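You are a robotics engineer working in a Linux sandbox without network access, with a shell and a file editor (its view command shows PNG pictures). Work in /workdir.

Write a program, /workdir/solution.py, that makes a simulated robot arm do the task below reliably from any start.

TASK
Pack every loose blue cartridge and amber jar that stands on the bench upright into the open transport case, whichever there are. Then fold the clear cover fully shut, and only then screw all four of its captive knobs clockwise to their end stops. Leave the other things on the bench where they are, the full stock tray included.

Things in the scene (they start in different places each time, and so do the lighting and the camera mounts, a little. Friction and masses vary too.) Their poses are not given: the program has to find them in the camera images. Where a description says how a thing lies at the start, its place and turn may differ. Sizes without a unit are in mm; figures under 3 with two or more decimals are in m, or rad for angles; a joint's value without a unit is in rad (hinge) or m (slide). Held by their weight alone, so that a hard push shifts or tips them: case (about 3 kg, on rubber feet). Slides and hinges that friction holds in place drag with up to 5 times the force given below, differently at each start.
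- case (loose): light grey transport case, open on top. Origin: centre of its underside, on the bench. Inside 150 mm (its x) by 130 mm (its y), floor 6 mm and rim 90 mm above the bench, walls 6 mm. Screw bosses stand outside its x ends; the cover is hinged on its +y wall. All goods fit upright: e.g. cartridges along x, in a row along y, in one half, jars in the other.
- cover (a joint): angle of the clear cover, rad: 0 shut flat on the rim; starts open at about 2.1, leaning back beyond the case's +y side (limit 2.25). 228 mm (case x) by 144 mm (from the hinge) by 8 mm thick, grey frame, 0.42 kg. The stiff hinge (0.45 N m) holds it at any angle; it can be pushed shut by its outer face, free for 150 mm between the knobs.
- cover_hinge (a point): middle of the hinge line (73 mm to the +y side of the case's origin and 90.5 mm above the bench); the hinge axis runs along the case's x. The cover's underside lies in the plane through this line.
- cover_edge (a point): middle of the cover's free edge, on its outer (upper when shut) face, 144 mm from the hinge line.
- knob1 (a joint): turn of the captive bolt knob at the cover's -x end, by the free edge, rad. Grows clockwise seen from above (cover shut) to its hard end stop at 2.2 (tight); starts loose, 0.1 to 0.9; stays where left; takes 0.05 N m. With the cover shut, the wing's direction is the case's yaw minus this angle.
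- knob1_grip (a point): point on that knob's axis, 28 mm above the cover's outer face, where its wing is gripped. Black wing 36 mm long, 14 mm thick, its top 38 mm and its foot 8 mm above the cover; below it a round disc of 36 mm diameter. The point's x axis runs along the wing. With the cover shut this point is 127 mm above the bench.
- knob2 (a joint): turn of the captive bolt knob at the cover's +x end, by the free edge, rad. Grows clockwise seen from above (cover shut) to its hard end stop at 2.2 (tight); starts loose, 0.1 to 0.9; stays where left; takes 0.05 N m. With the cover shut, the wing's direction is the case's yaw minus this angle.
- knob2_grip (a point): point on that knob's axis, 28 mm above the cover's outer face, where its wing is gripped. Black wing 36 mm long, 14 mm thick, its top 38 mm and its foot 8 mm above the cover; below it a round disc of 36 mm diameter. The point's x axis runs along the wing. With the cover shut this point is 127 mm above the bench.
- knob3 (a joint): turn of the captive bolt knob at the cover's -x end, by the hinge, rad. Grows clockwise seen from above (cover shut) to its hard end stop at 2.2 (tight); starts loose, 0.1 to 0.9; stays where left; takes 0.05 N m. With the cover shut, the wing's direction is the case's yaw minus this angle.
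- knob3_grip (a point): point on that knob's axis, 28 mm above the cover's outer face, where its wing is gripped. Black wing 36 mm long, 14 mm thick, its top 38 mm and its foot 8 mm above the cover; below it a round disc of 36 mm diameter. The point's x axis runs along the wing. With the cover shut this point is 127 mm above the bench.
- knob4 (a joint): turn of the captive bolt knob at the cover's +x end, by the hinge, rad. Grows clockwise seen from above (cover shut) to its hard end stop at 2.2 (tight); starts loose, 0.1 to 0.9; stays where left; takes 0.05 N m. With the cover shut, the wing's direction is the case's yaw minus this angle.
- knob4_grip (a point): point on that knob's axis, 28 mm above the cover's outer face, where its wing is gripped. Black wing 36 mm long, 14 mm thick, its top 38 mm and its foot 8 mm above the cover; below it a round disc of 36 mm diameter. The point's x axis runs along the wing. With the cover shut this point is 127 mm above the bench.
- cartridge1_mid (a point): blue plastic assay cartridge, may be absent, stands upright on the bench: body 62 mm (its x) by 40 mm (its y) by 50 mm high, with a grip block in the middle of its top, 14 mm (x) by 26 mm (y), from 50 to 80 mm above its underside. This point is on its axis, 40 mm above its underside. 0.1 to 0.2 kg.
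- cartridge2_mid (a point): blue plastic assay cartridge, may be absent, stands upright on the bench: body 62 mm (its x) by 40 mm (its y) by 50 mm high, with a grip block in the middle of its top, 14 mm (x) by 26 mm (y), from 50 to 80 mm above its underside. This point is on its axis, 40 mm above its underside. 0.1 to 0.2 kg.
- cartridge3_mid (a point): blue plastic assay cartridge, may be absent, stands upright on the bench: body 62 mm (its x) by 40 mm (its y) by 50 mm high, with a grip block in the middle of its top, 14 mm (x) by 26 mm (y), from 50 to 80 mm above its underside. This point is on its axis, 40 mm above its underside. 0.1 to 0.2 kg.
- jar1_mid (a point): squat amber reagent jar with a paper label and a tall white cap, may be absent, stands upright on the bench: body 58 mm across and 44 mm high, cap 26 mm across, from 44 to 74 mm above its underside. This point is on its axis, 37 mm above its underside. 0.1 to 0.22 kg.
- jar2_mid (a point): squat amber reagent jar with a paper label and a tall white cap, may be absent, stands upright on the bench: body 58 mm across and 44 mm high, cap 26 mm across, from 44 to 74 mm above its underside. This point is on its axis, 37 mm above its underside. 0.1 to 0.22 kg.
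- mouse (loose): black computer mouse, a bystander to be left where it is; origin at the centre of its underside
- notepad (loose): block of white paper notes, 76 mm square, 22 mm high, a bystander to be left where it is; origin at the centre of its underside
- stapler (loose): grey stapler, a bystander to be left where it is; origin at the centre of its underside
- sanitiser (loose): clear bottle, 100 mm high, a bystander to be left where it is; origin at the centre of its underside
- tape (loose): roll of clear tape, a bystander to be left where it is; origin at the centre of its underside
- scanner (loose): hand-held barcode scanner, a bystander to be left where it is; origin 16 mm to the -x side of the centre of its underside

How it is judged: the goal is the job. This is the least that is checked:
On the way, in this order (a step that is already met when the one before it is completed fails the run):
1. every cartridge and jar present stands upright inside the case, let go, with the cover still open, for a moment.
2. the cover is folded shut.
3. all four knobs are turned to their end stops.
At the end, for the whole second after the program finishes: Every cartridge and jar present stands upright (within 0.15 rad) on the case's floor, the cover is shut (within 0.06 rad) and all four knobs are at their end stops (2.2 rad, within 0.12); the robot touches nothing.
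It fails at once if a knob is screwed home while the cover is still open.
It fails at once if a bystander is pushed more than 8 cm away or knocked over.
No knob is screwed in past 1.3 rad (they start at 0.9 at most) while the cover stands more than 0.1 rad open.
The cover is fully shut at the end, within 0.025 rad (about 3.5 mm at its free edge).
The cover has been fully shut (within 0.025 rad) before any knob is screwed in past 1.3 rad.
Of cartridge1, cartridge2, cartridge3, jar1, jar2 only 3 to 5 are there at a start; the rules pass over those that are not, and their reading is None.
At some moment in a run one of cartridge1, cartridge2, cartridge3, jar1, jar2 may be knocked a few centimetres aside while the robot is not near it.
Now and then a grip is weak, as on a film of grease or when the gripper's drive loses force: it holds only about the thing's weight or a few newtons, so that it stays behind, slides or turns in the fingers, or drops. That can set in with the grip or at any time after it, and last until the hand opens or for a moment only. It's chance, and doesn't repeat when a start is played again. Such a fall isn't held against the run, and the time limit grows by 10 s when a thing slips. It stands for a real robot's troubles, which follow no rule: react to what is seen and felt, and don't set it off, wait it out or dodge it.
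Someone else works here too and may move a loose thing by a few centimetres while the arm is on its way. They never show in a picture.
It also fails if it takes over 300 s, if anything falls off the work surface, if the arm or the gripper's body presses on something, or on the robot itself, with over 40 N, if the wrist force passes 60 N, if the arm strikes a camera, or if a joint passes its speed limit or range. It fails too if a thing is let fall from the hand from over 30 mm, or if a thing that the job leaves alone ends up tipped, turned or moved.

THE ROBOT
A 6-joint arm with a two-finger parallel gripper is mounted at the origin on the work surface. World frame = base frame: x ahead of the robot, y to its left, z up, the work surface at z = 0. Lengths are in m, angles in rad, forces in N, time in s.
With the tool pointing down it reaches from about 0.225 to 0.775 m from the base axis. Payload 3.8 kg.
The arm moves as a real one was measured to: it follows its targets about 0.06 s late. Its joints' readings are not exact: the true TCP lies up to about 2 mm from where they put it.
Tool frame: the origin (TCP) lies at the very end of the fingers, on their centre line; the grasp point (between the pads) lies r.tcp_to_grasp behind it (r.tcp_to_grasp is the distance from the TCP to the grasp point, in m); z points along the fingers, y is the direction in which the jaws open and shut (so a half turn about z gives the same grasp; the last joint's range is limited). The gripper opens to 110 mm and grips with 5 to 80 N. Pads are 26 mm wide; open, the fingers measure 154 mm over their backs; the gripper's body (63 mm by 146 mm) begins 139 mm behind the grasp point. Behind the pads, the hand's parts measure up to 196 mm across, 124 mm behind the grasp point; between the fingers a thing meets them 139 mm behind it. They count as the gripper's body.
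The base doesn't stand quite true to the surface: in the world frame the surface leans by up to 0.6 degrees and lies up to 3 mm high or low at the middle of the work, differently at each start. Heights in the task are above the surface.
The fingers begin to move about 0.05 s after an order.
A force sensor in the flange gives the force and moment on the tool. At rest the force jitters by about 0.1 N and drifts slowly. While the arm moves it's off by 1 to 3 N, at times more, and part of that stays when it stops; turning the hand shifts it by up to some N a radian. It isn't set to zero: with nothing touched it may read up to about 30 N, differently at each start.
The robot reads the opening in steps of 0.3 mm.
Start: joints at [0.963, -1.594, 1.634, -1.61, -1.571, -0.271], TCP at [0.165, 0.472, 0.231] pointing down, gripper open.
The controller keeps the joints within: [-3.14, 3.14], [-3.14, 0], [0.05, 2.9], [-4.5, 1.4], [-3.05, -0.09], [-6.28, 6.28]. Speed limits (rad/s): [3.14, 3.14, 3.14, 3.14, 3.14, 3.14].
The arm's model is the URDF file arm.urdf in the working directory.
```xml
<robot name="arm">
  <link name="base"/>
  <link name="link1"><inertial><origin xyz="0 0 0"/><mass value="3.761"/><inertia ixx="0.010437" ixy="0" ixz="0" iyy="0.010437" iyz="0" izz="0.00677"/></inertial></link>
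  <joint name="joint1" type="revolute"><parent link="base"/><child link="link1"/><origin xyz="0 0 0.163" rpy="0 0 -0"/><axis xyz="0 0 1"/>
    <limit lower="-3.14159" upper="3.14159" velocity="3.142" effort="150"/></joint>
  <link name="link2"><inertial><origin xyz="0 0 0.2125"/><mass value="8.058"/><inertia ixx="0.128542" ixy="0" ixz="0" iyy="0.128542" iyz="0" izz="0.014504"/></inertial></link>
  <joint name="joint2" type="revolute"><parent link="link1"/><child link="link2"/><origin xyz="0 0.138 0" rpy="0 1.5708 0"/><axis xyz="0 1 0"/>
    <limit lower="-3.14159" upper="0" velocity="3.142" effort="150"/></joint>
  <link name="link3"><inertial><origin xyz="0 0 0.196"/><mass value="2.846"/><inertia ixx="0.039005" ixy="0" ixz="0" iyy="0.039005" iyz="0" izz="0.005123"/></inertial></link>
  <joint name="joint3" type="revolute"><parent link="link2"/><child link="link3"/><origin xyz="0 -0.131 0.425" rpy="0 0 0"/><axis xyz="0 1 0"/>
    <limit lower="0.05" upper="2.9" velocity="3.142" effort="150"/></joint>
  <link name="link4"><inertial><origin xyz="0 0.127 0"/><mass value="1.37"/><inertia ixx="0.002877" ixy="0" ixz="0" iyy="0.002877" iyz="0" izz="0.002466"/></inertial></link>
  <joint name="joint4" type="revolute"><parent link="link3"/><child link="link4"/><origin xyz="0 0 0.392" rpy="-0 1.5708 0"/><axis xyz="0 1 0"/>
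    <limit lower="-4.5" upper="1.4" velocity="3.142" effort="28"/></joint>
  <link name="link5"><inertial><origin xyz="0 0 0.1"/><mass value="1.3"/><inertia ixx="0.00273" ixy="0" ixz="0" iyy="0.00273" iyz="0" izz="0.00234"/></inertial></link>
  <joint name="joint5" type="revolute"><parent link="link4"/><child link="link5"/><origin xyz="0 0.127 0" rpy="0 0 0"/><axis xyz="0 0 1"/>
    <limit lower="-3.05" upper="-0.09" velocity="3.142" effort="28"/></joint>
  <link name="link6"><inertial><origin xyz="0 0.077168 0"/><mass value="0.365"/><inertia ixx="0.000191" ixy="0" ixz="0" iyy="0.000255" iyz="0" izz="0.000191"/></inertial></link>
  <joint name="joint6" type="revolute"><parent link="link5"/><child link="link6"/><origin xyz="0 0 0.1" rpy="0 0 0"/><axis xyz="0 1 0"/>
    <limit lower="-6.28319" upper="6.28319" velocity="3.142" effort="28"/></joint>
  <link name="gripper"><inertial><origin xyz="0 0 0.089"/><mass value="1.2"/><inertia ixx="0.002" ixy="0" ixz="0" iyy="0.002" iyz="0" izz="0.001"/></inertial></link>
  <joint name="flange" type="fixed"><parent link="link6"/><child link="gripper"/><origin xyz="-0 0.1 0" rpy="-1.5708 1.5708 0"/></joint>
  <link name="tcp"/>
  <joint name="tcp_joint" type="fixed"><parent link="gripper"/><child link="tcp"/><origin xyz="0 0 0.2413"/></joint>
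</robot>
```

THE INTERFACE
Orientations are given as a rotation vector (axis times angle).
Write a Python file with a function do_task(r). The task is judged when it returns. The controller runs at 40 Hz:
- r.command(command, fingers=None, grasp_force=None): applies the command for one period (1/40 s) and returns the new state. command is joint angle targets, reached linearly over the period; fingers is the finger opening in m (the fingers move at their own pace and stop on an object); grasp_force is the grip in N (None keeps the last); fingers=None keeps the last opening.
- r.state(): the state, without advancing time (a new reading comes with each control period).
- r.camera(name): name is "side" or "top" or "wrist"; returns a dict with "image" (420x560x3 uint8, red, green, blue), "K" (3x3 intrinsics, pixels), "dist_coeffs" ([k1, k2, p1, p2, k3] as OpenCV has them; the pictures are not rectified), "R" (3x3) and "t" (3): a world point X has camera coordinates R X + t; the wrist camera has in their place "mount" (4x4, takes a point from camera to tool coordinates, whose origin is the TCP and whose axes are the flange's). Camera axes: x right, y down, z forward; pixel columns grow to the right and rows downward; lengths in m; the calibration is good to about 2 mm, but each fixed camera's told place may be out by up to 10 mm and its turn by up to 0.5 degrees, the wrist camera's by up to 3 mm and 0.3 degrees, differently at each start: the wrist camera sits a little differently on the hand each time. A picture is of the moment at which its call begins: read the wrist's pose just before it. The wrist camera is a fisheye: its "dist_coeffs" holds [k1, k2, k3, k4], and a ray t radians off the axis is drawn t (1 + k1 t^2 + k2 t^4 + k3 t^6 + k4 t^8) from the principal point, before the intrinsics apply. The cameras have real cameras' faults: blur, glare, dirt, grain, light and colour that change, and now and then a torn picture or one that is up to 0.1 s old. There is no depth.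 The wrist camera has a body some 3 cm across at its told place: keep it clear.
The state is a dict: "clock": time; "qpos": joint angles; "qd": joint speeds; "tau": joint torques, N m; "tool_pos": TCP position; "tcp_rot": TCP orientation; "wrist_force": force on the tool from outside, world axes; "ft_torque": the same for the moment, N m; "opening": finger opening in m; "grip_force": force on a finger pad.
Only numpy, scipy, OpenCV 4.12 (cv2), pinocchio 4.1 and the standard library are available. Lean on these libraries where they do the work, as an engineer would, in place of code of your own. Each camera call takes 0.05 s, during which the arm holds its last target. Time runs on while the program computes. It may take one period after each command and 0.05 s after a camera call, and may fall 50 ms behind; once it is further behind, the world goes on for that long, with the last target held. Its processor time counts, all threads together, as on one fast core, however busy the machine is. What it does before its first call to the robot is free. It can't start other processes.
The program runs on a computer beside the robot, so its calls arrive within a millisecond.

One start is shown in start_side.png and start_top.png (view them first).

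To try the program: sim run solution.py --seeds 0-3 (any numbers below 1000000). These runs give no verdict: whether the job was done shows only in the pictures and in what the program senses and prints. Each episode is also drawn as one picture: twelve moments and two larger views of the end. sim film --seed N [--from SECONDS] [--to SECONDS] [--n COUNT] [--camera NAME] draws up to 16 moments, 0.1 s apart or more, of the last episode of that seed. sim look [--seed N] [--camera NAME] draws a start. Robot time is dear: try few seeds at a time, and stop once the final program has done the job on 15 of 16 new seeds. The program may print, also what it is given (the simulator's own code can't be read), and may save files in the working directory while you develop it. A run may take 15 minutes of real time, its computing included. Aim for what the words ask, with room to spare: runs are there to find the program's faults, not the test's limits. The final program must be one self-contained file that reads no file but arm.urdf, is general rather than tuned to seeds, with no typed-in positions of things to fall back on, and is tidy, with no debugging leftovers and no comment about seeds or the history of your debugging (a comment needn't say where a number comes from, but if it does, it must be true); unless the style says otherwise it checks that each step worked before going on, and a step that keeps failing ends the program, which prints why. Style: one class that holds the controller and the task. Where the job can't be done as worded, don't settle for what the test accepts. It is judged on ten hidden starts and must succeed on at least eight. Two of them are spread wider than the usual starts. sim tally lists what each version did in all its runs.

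View /workdir/start_side.png

View /workdir/start_top.png

```bash
cd /workdir; ls -la; sim --help; nproc; python3 -c "import cv2,scipy,numpy,sys;print(cv2.__version__,scipy.__version__,numpy.__version__,sys.version)"; python3 -c "import matplotlib"
```

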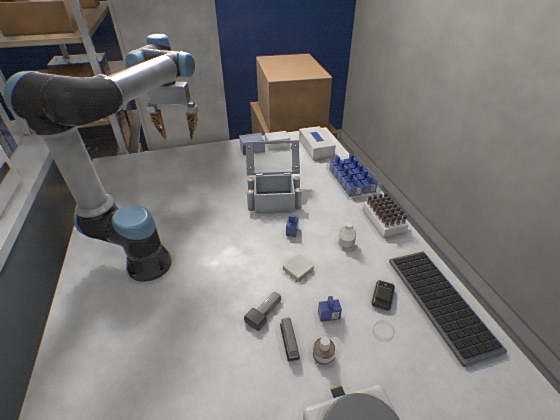

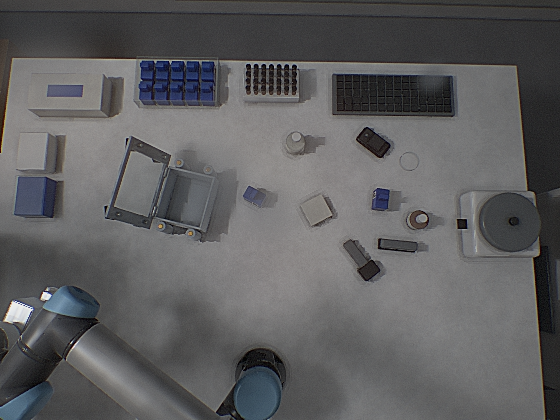

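```text
total 704
drwxr-xr-x  3 agent agent   4096 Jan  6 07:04 .
drwxr-xr-x 23 root  root    4096 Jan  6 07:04 ..
-rw-r--r--  1 agent agent   2853 Jan  1  1970 arm.urdf
drwxr-xr-x  2 agent agent   4096 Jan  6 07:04 pics
-rw-r--r--  1 agent agent 330780 Jan  1  1970 start_side.png
-rw-r--r--  1 agent agent 368854 Jan  1  1970 start_top.png
usage: sim [-h] {run,look,film,tally} ...

positional arguments:
  {run,look,film,tally}

options:
  -h, --help            show this help message and exit
4
4.12.0 1.16.1 2.3.5 3.13.15 (main, Aug  5 2026, 12:25:43) [GCC 15.3.0]
Traceback (most recent call last):
  File "<string>", line 1, in <module>
    import matplotlib
ModuleNotFoundError: No module named 'matplotlib'
```

```bash
cd /workdir; for c in run look film tally; do sim $c --help; done; ls pics; for s in 1 2 3 4 5 6; do sim look --seed $s --camera top; done; sim look --seed 1 --camera wrist; ls pics
```

```text
usage: sim run [-h] [--seeds SEEDS] [--film] program

positional arguments:
  program

options:
  -h, --help     show this help message and exit
  --seeds SEEDS
  --film
usage: sim look [-h] [--seed SEED] [--camera CAMERA]

options:
  -h, --help       show this help message and exit
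  --seed SEED
  --camera CAMERA
usage: sim film [-h] [--seed SEED] [--from START] [--to STOP] [--n N]
                [--camera CAMERA]

options:
  -h, --help       show this help message and exit
  --seed SEED
  --from START
  --to STOP
  --n N
  --camera CAMERA
usage: sim tally [-h] [program]

positional arguments:
  program

options:
  -h, --help  show this help message and exit
picture: /workdir/pics/look_1.png
picture: /workdir/pics/look_2.png
picture: /workdir/pics/look_3.png
picture: /workdir/pics/look_4.png
picture: /workdir/pics/look_5.png
picture: /workdir/pics/look_6.png
picture: /workdir/pics/look_7.png
look_1.png
look_2.png
look_3.png
look_4.png
look_5.png
look_6.png
look_7.png
```

```bash
cd /workdir; python3 -c "
import cv2,numpy as np
I=[cv2.imread(f'pics/look_{i}.png') for i in range(1,8)]
print([i.shape for i in I])
cv2.imwrite('m.png',np.vstack([np.hstack(I[0:3]),np.hstack(I[3:6])]))"
```

View /workdir/m.png

View /workdir/pics/look_7.png

```text
[(420, 560, 3), (420, 560, 3), (420, 560, 3), (420, 560, 3), (420, 560, 3), (420, 560, 3), (420, 560, 3)]
```

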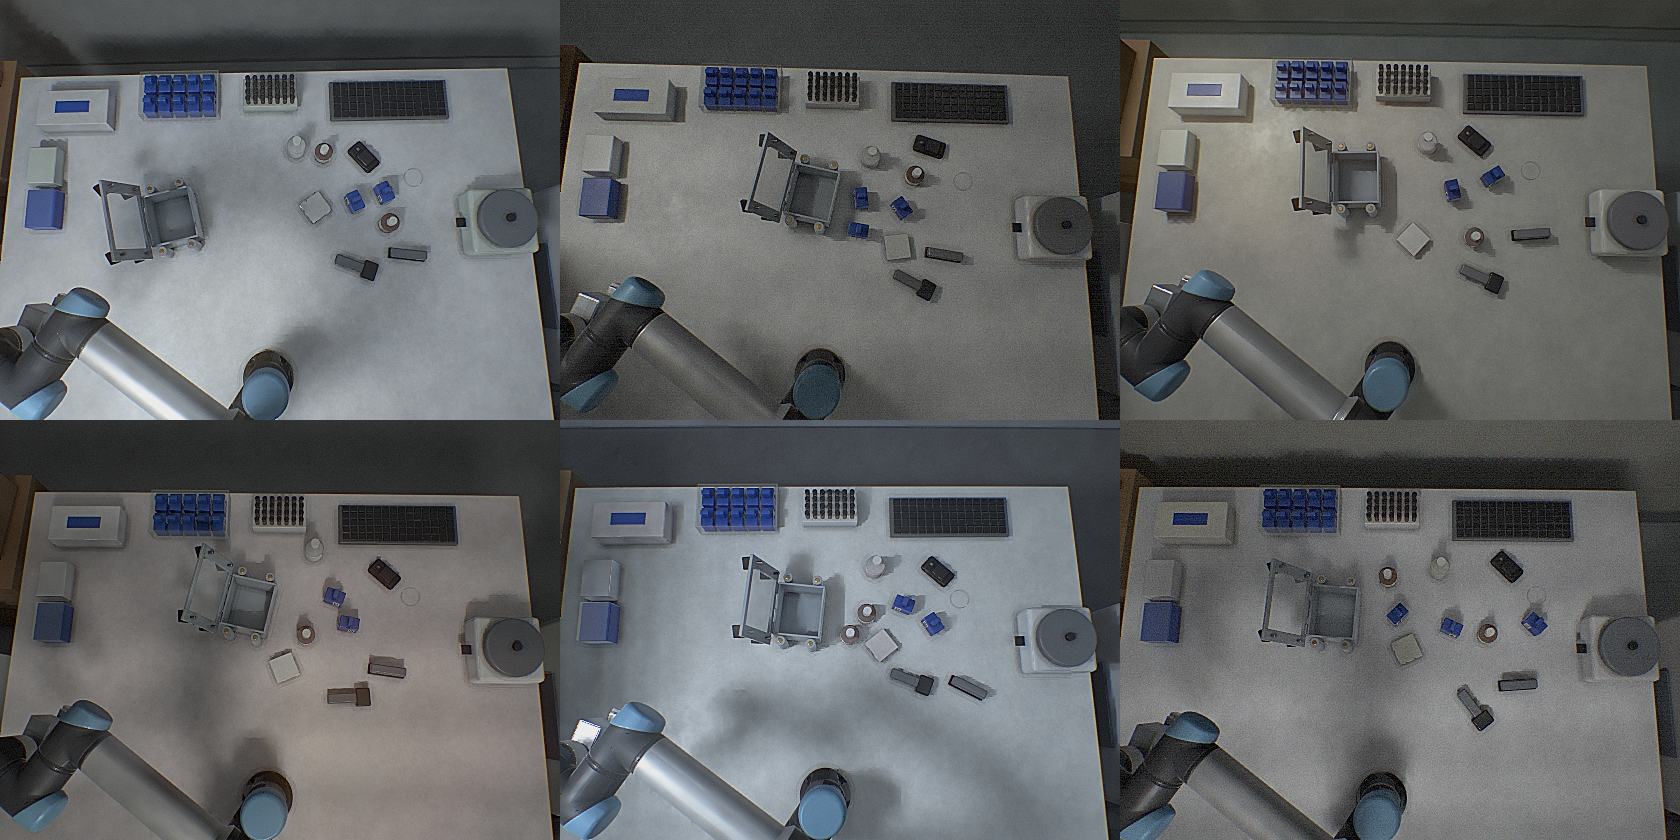

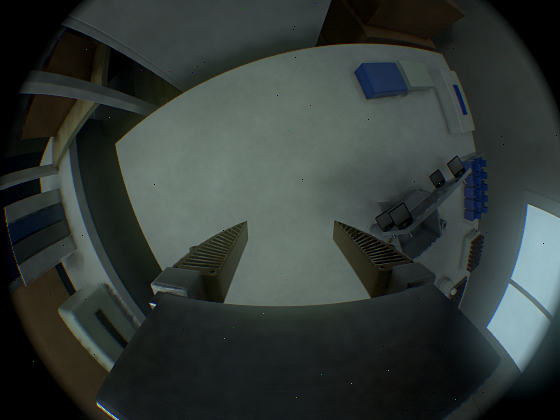

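```bash
cd /workdir; mkdir -p d; cat > e0.py <<'E'
import numpy as np, pickle, os, time
np.set_printoptions(precision=4,suppress=True)
def do_task(r):
    s=r.state(); print(s); print(r.tcp_to_grasp, [a for a in dir(r) if a[0]!='_'])
    out={}
    for n in ['side','top','wrist']:
        c=r.camera(n); out[n]=c
        print(n,{k:v for k,v in c.items() if k!='image'})
    pickle.dump(out,open('d/e0.pkl','wb'))
E
time sim run e0.py --seeds 1; ls d pics
```

```text
seed 1: ran (1.45 s)
  peaks (forces smoothed over 0.04 s; joint_speed as a share of its limit): {'wrist_N': 0.03, 'joint_speed': 0.0}
  printed:
    {'clock': 0.0, 'qpos': array([ 0.9627, -1.5943,  1.6338, -1.6103, -1.5708, -0.2713]), 'qd': array([-0.0008,  0.0008, -0.0027, -0.0004,  0.0039,  0.0026]), 'tau': array([ -0.2146, -23.1906, -24.5719,  -2.8597,   0.017 ,   0.0277]), 'tool_pos': array([0.1652, 0.4719, 0.2311]), 'tcp_rot': array([-1.8177,  2.5623, -0.    ]), 'wrist_force': array([ 1.1059, -7.7261, -3.417 ]), 'ft_torque': array([ 0.0141, -0.0341,  0.0941]), 'grip_force': 0.0, 'opening': 0.11040799999999999}
    0.0189 ['PlanningError', 'camera', 'command', 'state', 'tcp_to_grasp']
    side {'K': array([[341.8625,   0.    , 283.56  ],
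           [  0.    , 341.3812, 212.1163],
           [  0.    ,   0.    ,   1.    ]]), 'dist_coeffs': array([-0.0551,  0.0623, -0.0006,  0.0009, -0.0206]), 'R': array([[ 0.9583, -0.2841, -0.0308],
           [-0.2049, -0.608 , -0.767 ],
           [ 0.1992,  0.7413, -0.6409]]), 't': array([-0.4706,  0.1799,  1.173 ])}
    top {'K': array([[405.7433,   0.    , 281.18  ],
           [  0.    , 405.8892, 209.5817],
           [  0.    ,   0.    ,   1.    ]]), 'dist_coeffs': array([ 0.0087, -0.0566, -0.0003,  0.0001,  0.0376]), 'R': array([[-0.0198, -0.9998, -0.0064],
           [-0.9837,  0.0206, -0.1788],
           [ 0.1789,  0.0028, -0.9839]]), 't': array([-0.0255,  0.4947,  1.2216])}
    wrist {'K': array([[186.375 ,   0.    , 279.5   ],
           [  0.    , 186.4625, 209.5   ],
           [  0.    ,   0.    ,   1.    ]]), 'dist_coeffs': array([-0.0129, -0.0052,  0.    ,  0.    ]), 'mount': array([[ 0.0011,  0.9704,  0.2416, -0.0812],
           [-1.    ,  0.001 ,  0.0007,  0.0175],
           [ 0.0004, -0.2416,  0.9704, -0.2203],
           [ 0.    ,  0.    ,  0.    ,  1.    ]])}
1 run
d:
e0.pkl

pics:
look_1.png
look_2.png
look_3.png
look_4.png
look_5.png
look_6.png
look_7.png

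real	0m3.120s
user	0m0.025s
sys	0m0.011s
```

```bash
cd /workdir; cat > base.py <<'E'
import numpy as np, pickle, cv2, pinocchio as pin
from scipy.spatial.transform import Rotation as Rot
np.set_printoptions(precision=4,suppress=True)
def down(yaw):
    c,s=np.cos(yaw),np.sin(yaw)
    return np.array([[c,s,0],[s,-c,0],[0,0,-1.]])
class B:
    def __init__(s,r):
        s.m=pin.buildModelFromUrdf('arm.urdf'); s.d=s.m.createData(); s.f=s.m.getFrameId('tcp')
        s.r=r; s.s=r.state(); s.q=s.s['qpos'].copy(); s.log=[]
    def fk(s,q):
        pin.framesForwardKinematics(s.m,s.d,q); T=s.d.oMf[s.f]; return T.translation.copy(),T.rotation.copy()
    def ik(s,p,R,q):
        q=q.copy()
        for _ in range(20):
            p0,R0=s.fk(q); e=np.r_[p-p0,pin.log3(R@R0.T)]
            if np.abs(e).max()<1e-6: break
            q+=np.linalg.solve(pin.computeFrameJacobian(s.m,s.d,q,s.f,pin.LOCAL_WORLD_ALIGNED),e)
        return q
    def move(s,p,R,T=None,**k):
        p=np.array(p,float);p0,R0=s.fk(s.q); w=pin.log3(R@R0.T)
        T=T or max(.4,np.linalg.norm(p-p0)/.2,np.linalg.norm(w)/1.)
        n=int(T*40)
        for i in range(1,n+1):
            u=i/n;u=u**3*(10-15*u+6*u*u)
            s.q=s.ik(p0+u*(p-p0),pin.exp3(u*w)@R0,s.q); s.s=s.r.command(s.q,**k)
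    def wait(s,t,**k):
        for _ in range(int(t*40)): s.s=s.r.command(s.q,**k)
    def snap(s,n='wrist'):
        st=s.r.state(); c=s.r.camera(n); c['state']=st; c['name']=n; s.log.append(c); return c
def ground(c,uv,z):
    n=cv2.undistortPoints(np.array([[uv]],float),c['K'],c['dist_coeffs'])[0,0]
    d=c['R'].T@np.r_[n,1]; o=-c['R'].T@c['t']; return o+d*(z-o[2])/d[2]
E
cat > e1.py <<'E'
exec(open('/workdir/base.py').read())
def do_task(r):
    b=B(r); c=b.snap('top'); b.snap('side')
    C=ground(c,(174,216),.09); print(C)
    G=[ground(c,u,.05) for u in [(354,201),(384,192),(389,222),(323,152)]]; print(G)
    p,R=b.fk(b.q)
    b.move([p[0],p[1],.3],R)
    for yaw,dy,z in [(-np.pi/2,0,.28),(0,0,.28),(np.pi/2,0,.28),(np.pi/2,0,.2),(np.pi/2,-.02,.12)]:
        b.move([C[0],C[1]+dy,z],down(yaw+.3),fingers=.06 if z<.25 else .11); b.wait(.4); b.snap(); print(b.s['qpos'],b.s['tool_pos'],b.s['wrist_force'])
    b.move([C[0],C[1],.2],down(np.pi/2),fingers=0.)
    b.wait(.5);b.snap(); print(b.s['opening'])
    for g in G:
        b.move([g[0],g[1],.2],down(np.pi/2),fingers=.06); b.wait(.4); b.snap()
        b.move([g[0],g[1],.11],down(np.pi/2)); b.wait(.4); b.snap()
        b.move([g[0],g[1],.2],down(np.pi/2))
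    b.snap('top'); b.snap('side')
    pickle.dump(b.log,open('d/e1.pkl','wb'))
E
time sim run e1.py --seeds 1; python3 -c "
import pickle,cv2,numpy as np
L=pickle.load(open('d/e1.pkl','rb'))
I=[c['image'][...,::-1] for c in L]
cv2.imwrite('m.png',np.vstack([np.hstack(I[2:5]),np.hstack(I[5:8]),np.hstack(I[8:11]),np.hstack(I[13:16])]))"
```

View /workdir/m.png

```text
seed 1: ran (22.97 s)
  peaks (forces smoothed over 0.04 s; joint_speed as a share of its limit): {'wrist_N': 4.15, 'joint_speed': 0.6}
  printed:
    [0.473  0.2864 0.09  ]
    [array([ 0.5155, -0.2628,  0.05  ]), array([ 0.5422, -0.3579,  0.05  ]), array([ 0.4472, -0.3671,  0.05  ]), array([ 0.6766, -0.1724,  0.05  ])]
    [ 0.2997 -1.4621  1.3707 -1.4793 -1.5708 -1.5711] [0.473  0.2864 0.28  ] [ 3.0996 -4.2576 -3.7039]
    [ 0.2997 -1.4622  1.3707 -1.4793 -1.5708 -3.1418] [0.473  0.2864 0.28  ] [-1.0955  2.1185 -3.7121]
    [ 0.2997 -1.4622  1.3707 -1.4793 -1.5708 -4.7127] [0.473  0.2864 0.28  ] [-7.9813 -1.383  -3.6696]
    [ 0.2997 -1.4601  1.5729 -1.6835 -1.5708 -4.7127] [0.473  0.2864 0.2   ] [-7.719  -1.5765 -3.4183]
    [ 0.2636 -1.4436  1.7634 -1.8907 -1.5708 -4.7488] [0.473  0.2664 0.12  ] [-7.4818 -1.3384 -3.0173]
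    0.000592
seed 1 drawn, picture: /workdir/pics/film_2_1.png
1 run

real	0m23.778s
user	0m0.026s
sys	0m0.017s
```

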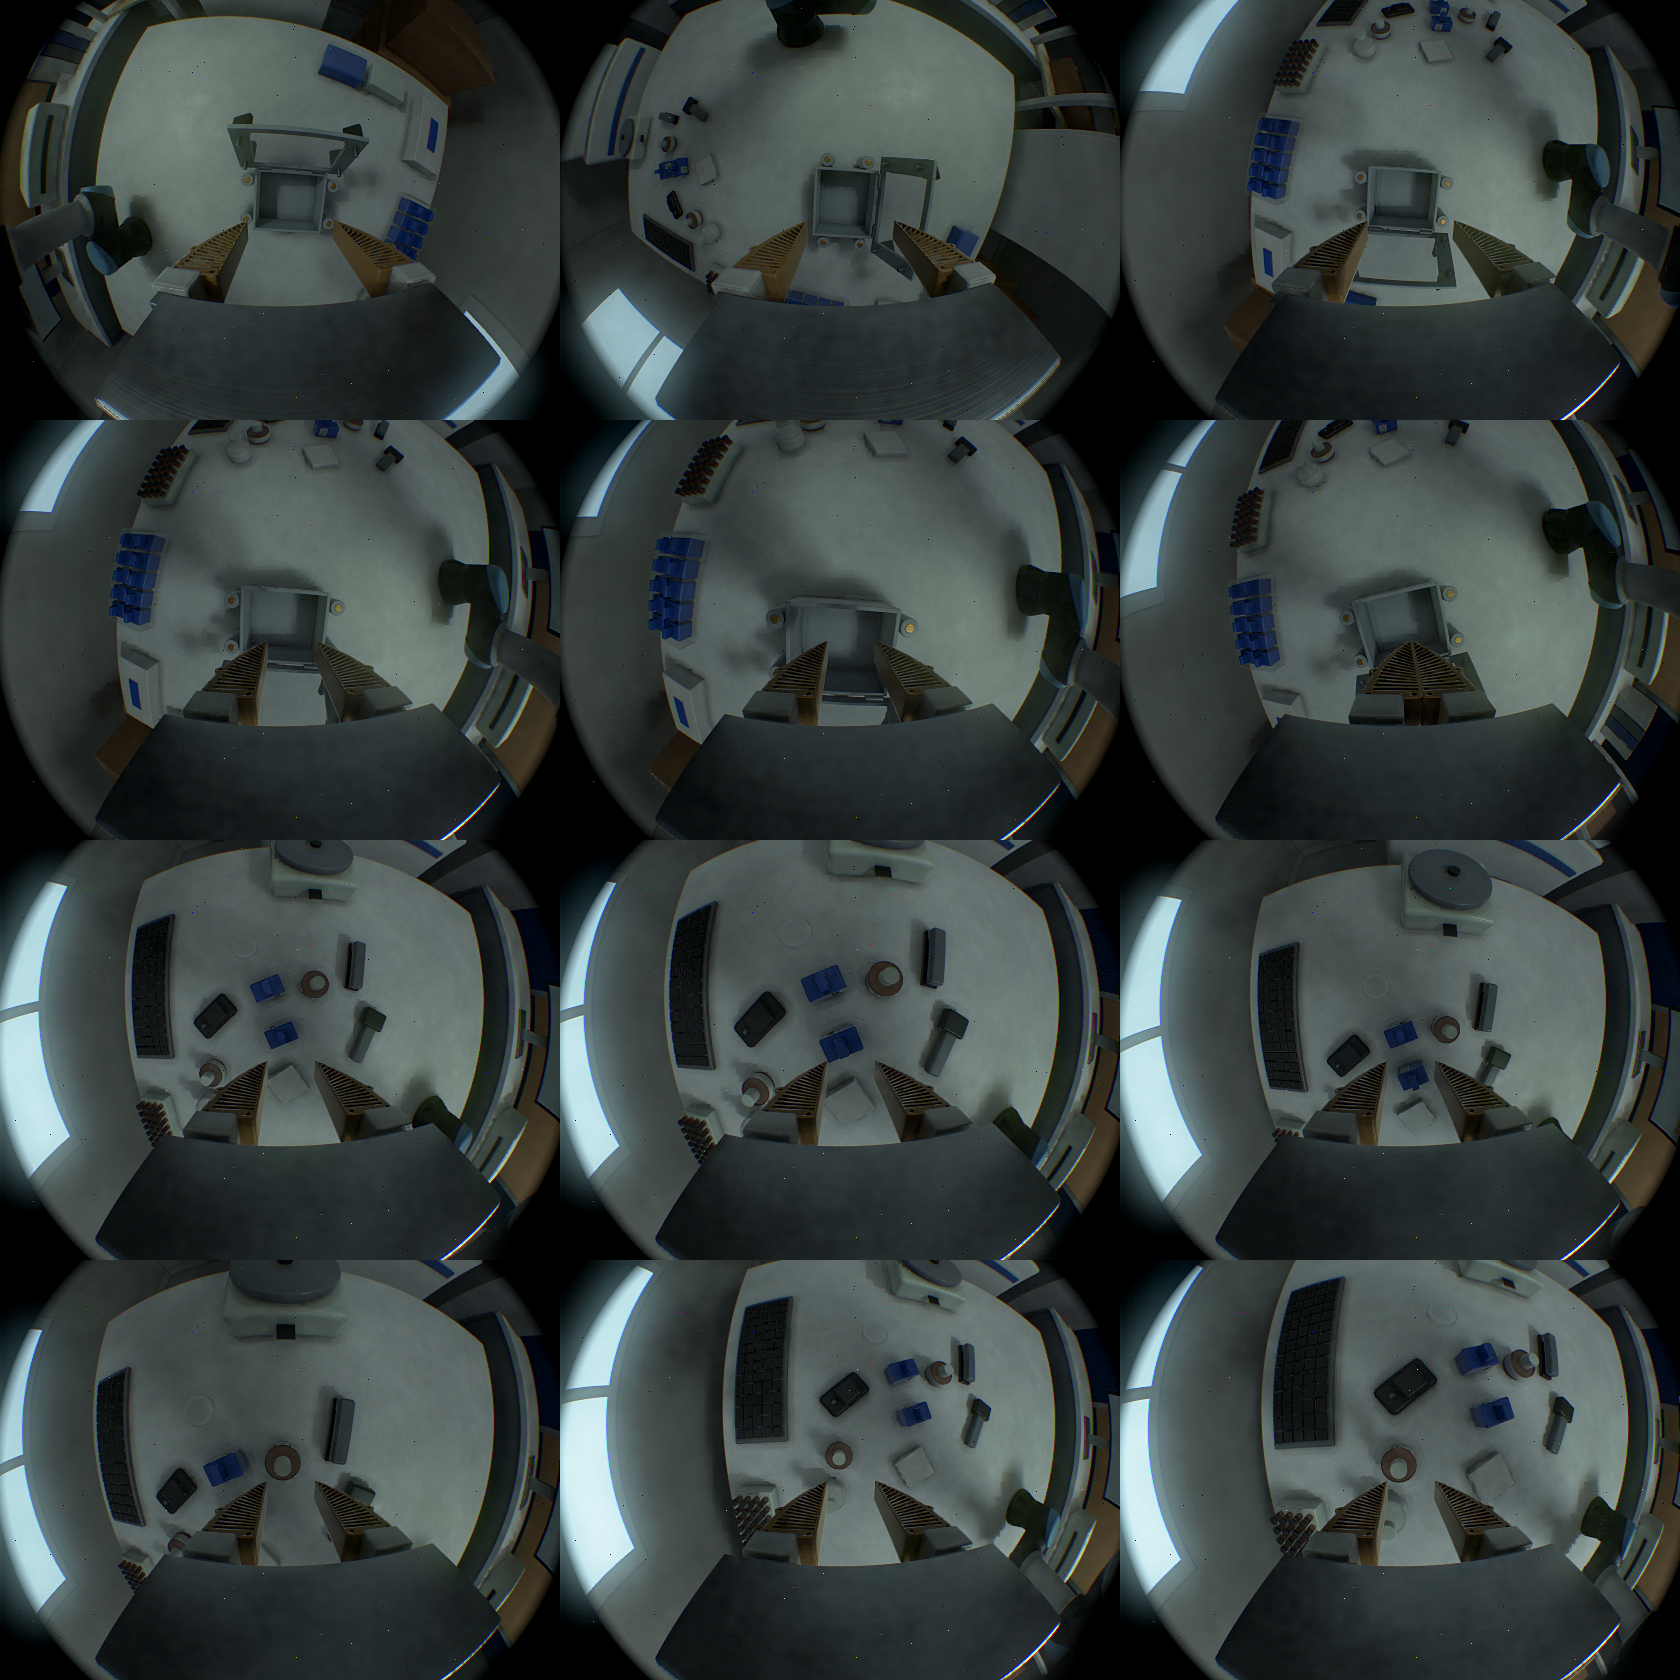

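```bash
cd /workdir; python3 -c "
import pickle,cv2,numpy as np
L=pickle.load(open('d/e1.pkl','rb'))
I=[c['image'][...,::-1] for c in L]
def z(i,x,y,w=160,g=1.9): return cv2.convertScaleAbs(cv2.resize(I[i][y-w//2:y+w//2,x-w//2:x+w//2],(640,640),interpolation=cv2.INTER_CUBIC),alpha=g)
cv2.imwrite('m.png',np.vstack([np.hstack([z(2,295,185),z(3,310,205),z(5,285,205)]),np.hstack([z(9,285,180),z(13,260,210),z(0,155,215,g=1.2)])]))"
```

View /workdir/m.png

View /workdir/pics/film_2_1.png

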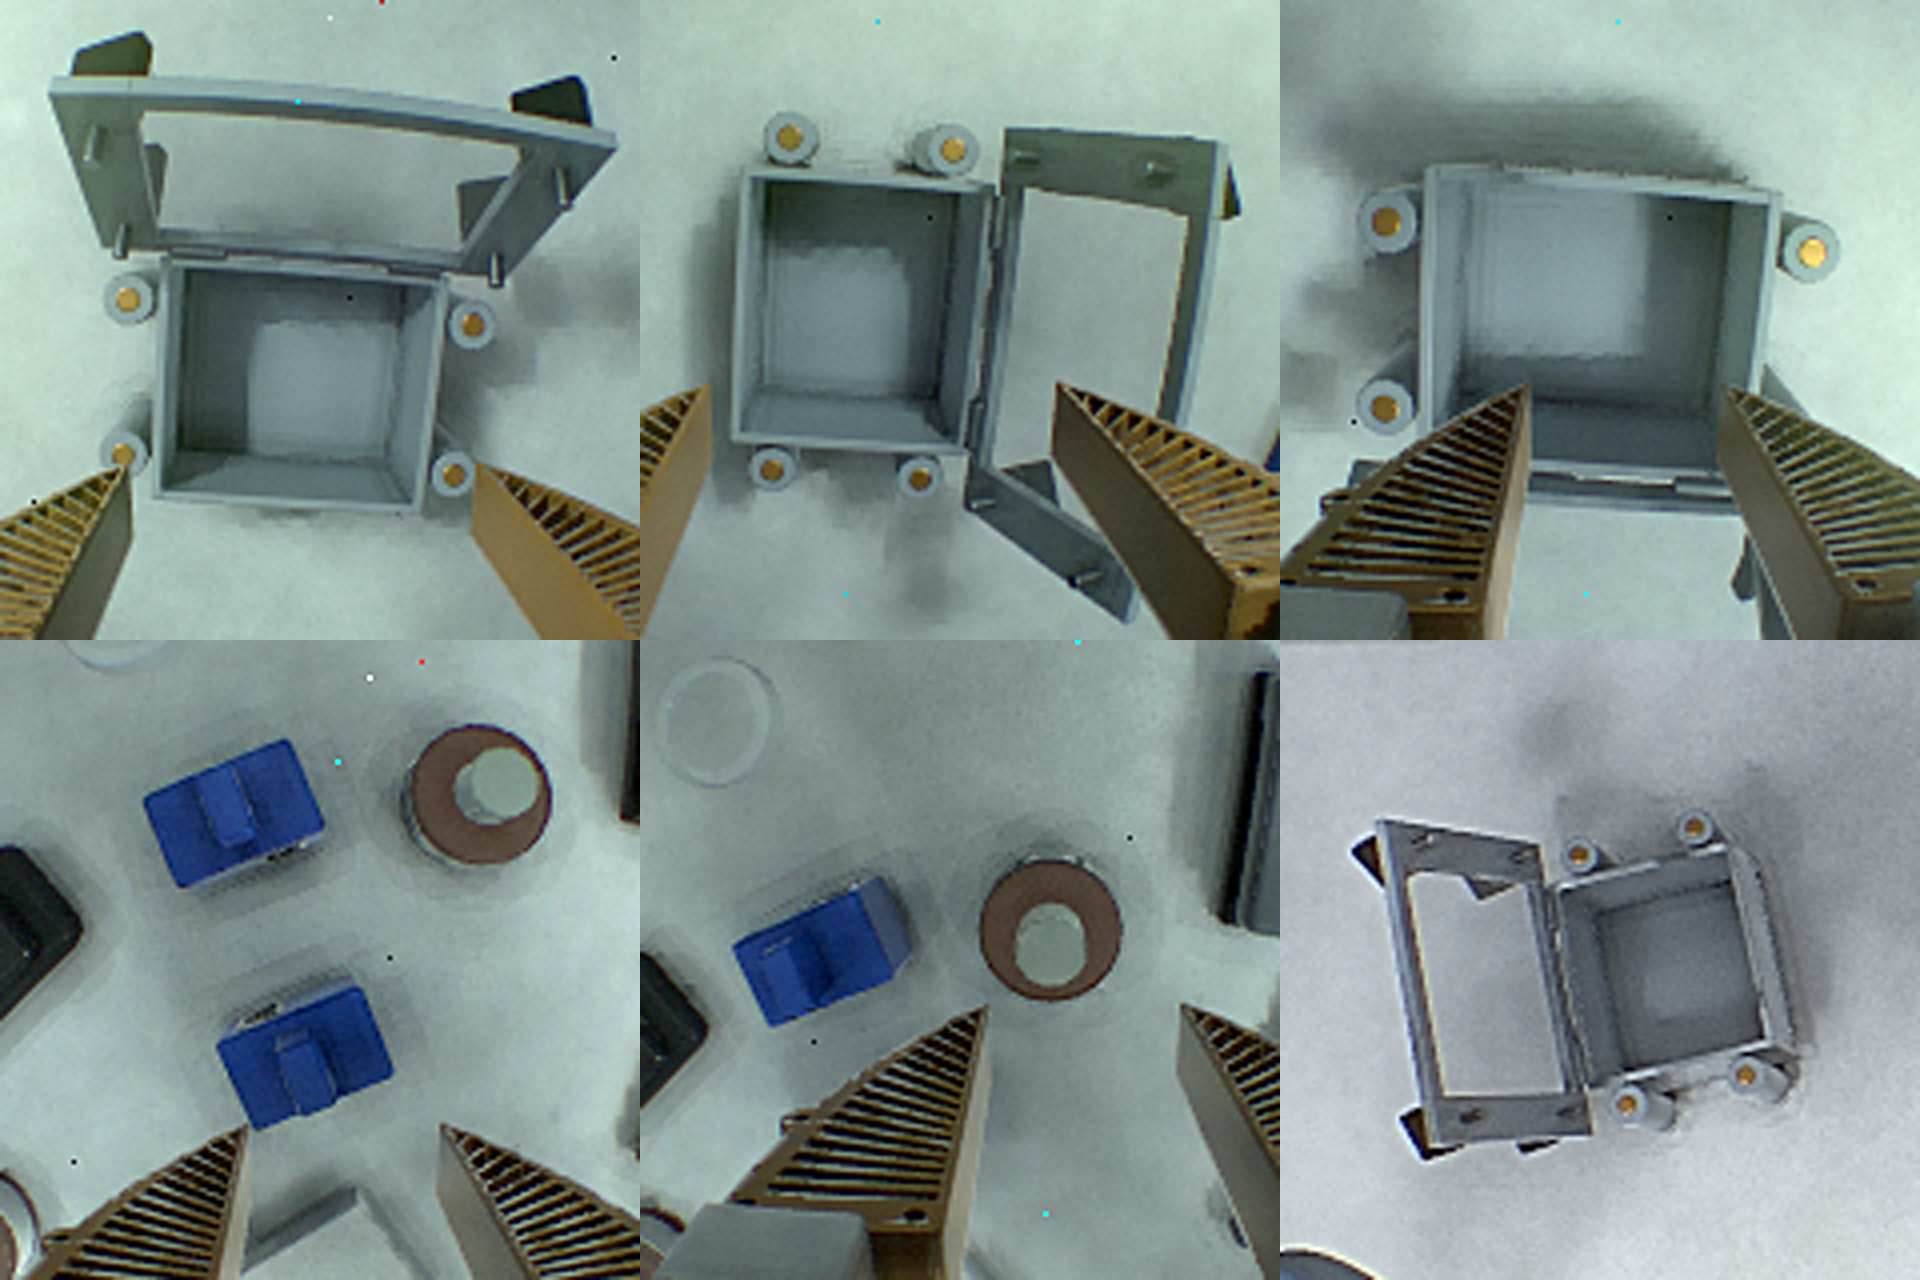

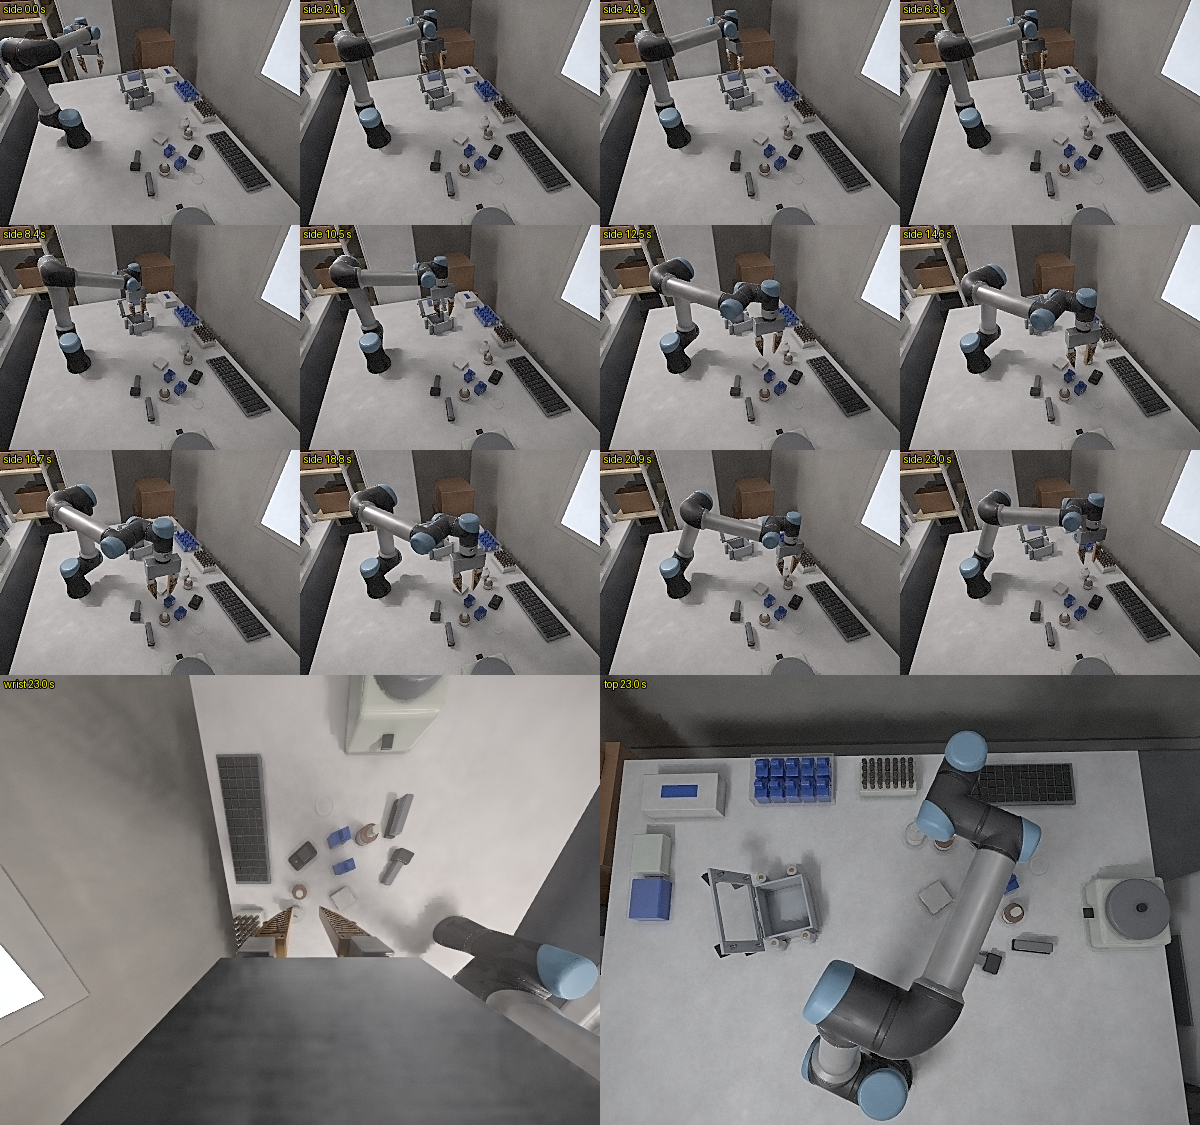

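```bash
cd /workdir; cat > g.py <<'E'
import pickle,cv2,numpy as np
from scipy.spatial.transform import Rotation as Rot
from scipy.optimize import least_squares
np.set_printoptions(precision=4,suppress=True)
L=pickle.load(open('d/e1.pkl','rb'))
def proj(c,X,dm=np.zeros(6)):
    s=c['state'];R=Rot.from_rotvec(s['tcp_rot']).as_matrix();M=c['mount']
    P=((X-s['tool_pos'])@R-M[:3,3]-dm[:3])@(Rot.from_rotvec(dm[3:]).as_matrix()@M[:3,:3])
    r=np.hypot(P[...,0],P[...,1]);t=np.arctan2(r,P[...,2]);k=c['dist_coeffs']
    f=t*(1+k[0]*t**2+k[1]*t**4)/r
    return P[...,:2]*f[...,None]*np.diag(c['K'])[:2]+c['K'][:2,2]
def blobs(c):
    I=cv2.medianBlur(c['image'],1).astype('f4');I/=np.median(I[100:280,180:380].reshape(-1,3),0)
    y=(I[...,0]-I[...,2])
    n,l,st,ce=cv2.connectedComponentsWithStats((y>.3).astype('u1'));o=[]
    for i in range(1,n):
        if 10<st[i,4]<120 and abs(st[i,2]-st[i,3])<3 and st[i,4]>.6*st[i,2]*st[i,3]:
            m=cv2.dilate((l==i).astype('u1'),np.ones((3,3)))>0;v,u=np.nonzero(m);w=np.clip(y[m],0,None);o.append([u@w/w.sum(),v@w/w.sum()])
    return np.array(o)
def pts(x):
    c,s=np.cos(x[3]),np.sin(x[3]);R=np.array([[c,-s,0],[s,c,0],[0,0,1]])
    return np.array([[-x[4],-x[5],0],[x[4],-x[5],0],[-x[4],x[5],0],[x[4],x[5],0]])@R.T+x[:3]
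x=np.r_[.473,.29,.09,.22,.098,.046,np.zeros(6)]
obs=[]
for c in L[2:8]:
    b=blobs(c);p=proj(c,pts(x))
    for j in range(4):
        d=np.linalg.norm(b-p[j],axis=1)
        if d.min()<9: obs.append((c,j,b[d.argmin()]))
print(len(obs))
f=lambda x:np.r_[np.concatenate([proj(c,pts(x)[j],x[6:])-u for c,j,u in obs])/.2,x[6:9]/.002,x[9:]/.003]
s=least_squares(f,x,loss='soft_l1');x=s.x;print(x,(f(x)*.2).round(2), np.sqrt(np.diag(np.linalg.inv(s.jac.T@s.jac))))
g=np.arange(-.14,.14,.0004);U,V=np.meshgrid(g,-g)
c_,s_=np.cos(x[3]),np.sin(x[3])
out=[]
for c in [L[2],L[3],L[5]]:
    X=np.stack([x[0]+c_*U-s_*V,x[1]+s_*U+c_*V,0*U+x[2]],-1);m=proj(c,X,x[6:]).astype('f4')
    o=cv2.convertScaleAbs(cv2.remap(c['image'][...,::-1],m,None,cv2.INTER_CUBIC),alpha=2)
    for a,b in[(.075,.065),(.081,.071)]: cv2.rectangle(o,(int(350-a/.0004),int(350-b/.0004)),(int(350+a/.0004),int(350+b/.0004)),(0,0,255),1)
    out.append(o)
cv2.imwrite('m.png',np.hstack(out))
# finger outline: rays hitting plane x_tool=-0.013
c=L[7];M=c['mount']
for uv in [(294,222),(245,272),(294,275),(343,272),(270,243)]:
    n=cv2.fisheye.undistortPoints(np.array([[uv]],float),c['K'],c['dist_coeffs'])[0,0];d=M[:3,:3]@np.r_[n,1];print(uv,M[:3,3]+d*(-.013-M[0,3])/d[0])
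E
python3 g.py
```

View /workdir/m.png

```text
20
[ 0.4803  0.2856  0.0908  0.2291  0.0972  0.0446 -0.0002 -0.0034 -0.
  0.0012 -0.0004 -0.0002] [-0.01  0.15  0.01 -0.03  0.06  0.06  0.17 -0.19  0.01 -0.03 -0.01 -0.09
  0.01  0.15 -0.02  0.04  0.06 -0.04 -0.11 -0.14 -0.04  0.1   0.01 -0.02
  0.14 -0.04 -0.03  0.18 -0.05 -0.03 -0.01  0.13  0.01 -0.02  0.06 -0.07
 -0.13 -0.25 -0.08  0.11 -0.02 -0.34 -0.    0.08 -0.03 -0.02] [0.0002 0.0001 0.0025 0.0031 0.0005 0.0002 0.0009 0.0008 0.002  0.0018
 0.0018 0.003 ]
(294, 222) [-0.013   0.0004 -0.0085]
(245, 272) [-0.013   0.0404 -0.1171]
(294, 275) [-0.013   0.0084 -0.12  ]
(343, 272) [-0.013  -0.0248 -0.1194]
(270, 243) [-0.013   0.0261 -0.0693]
```

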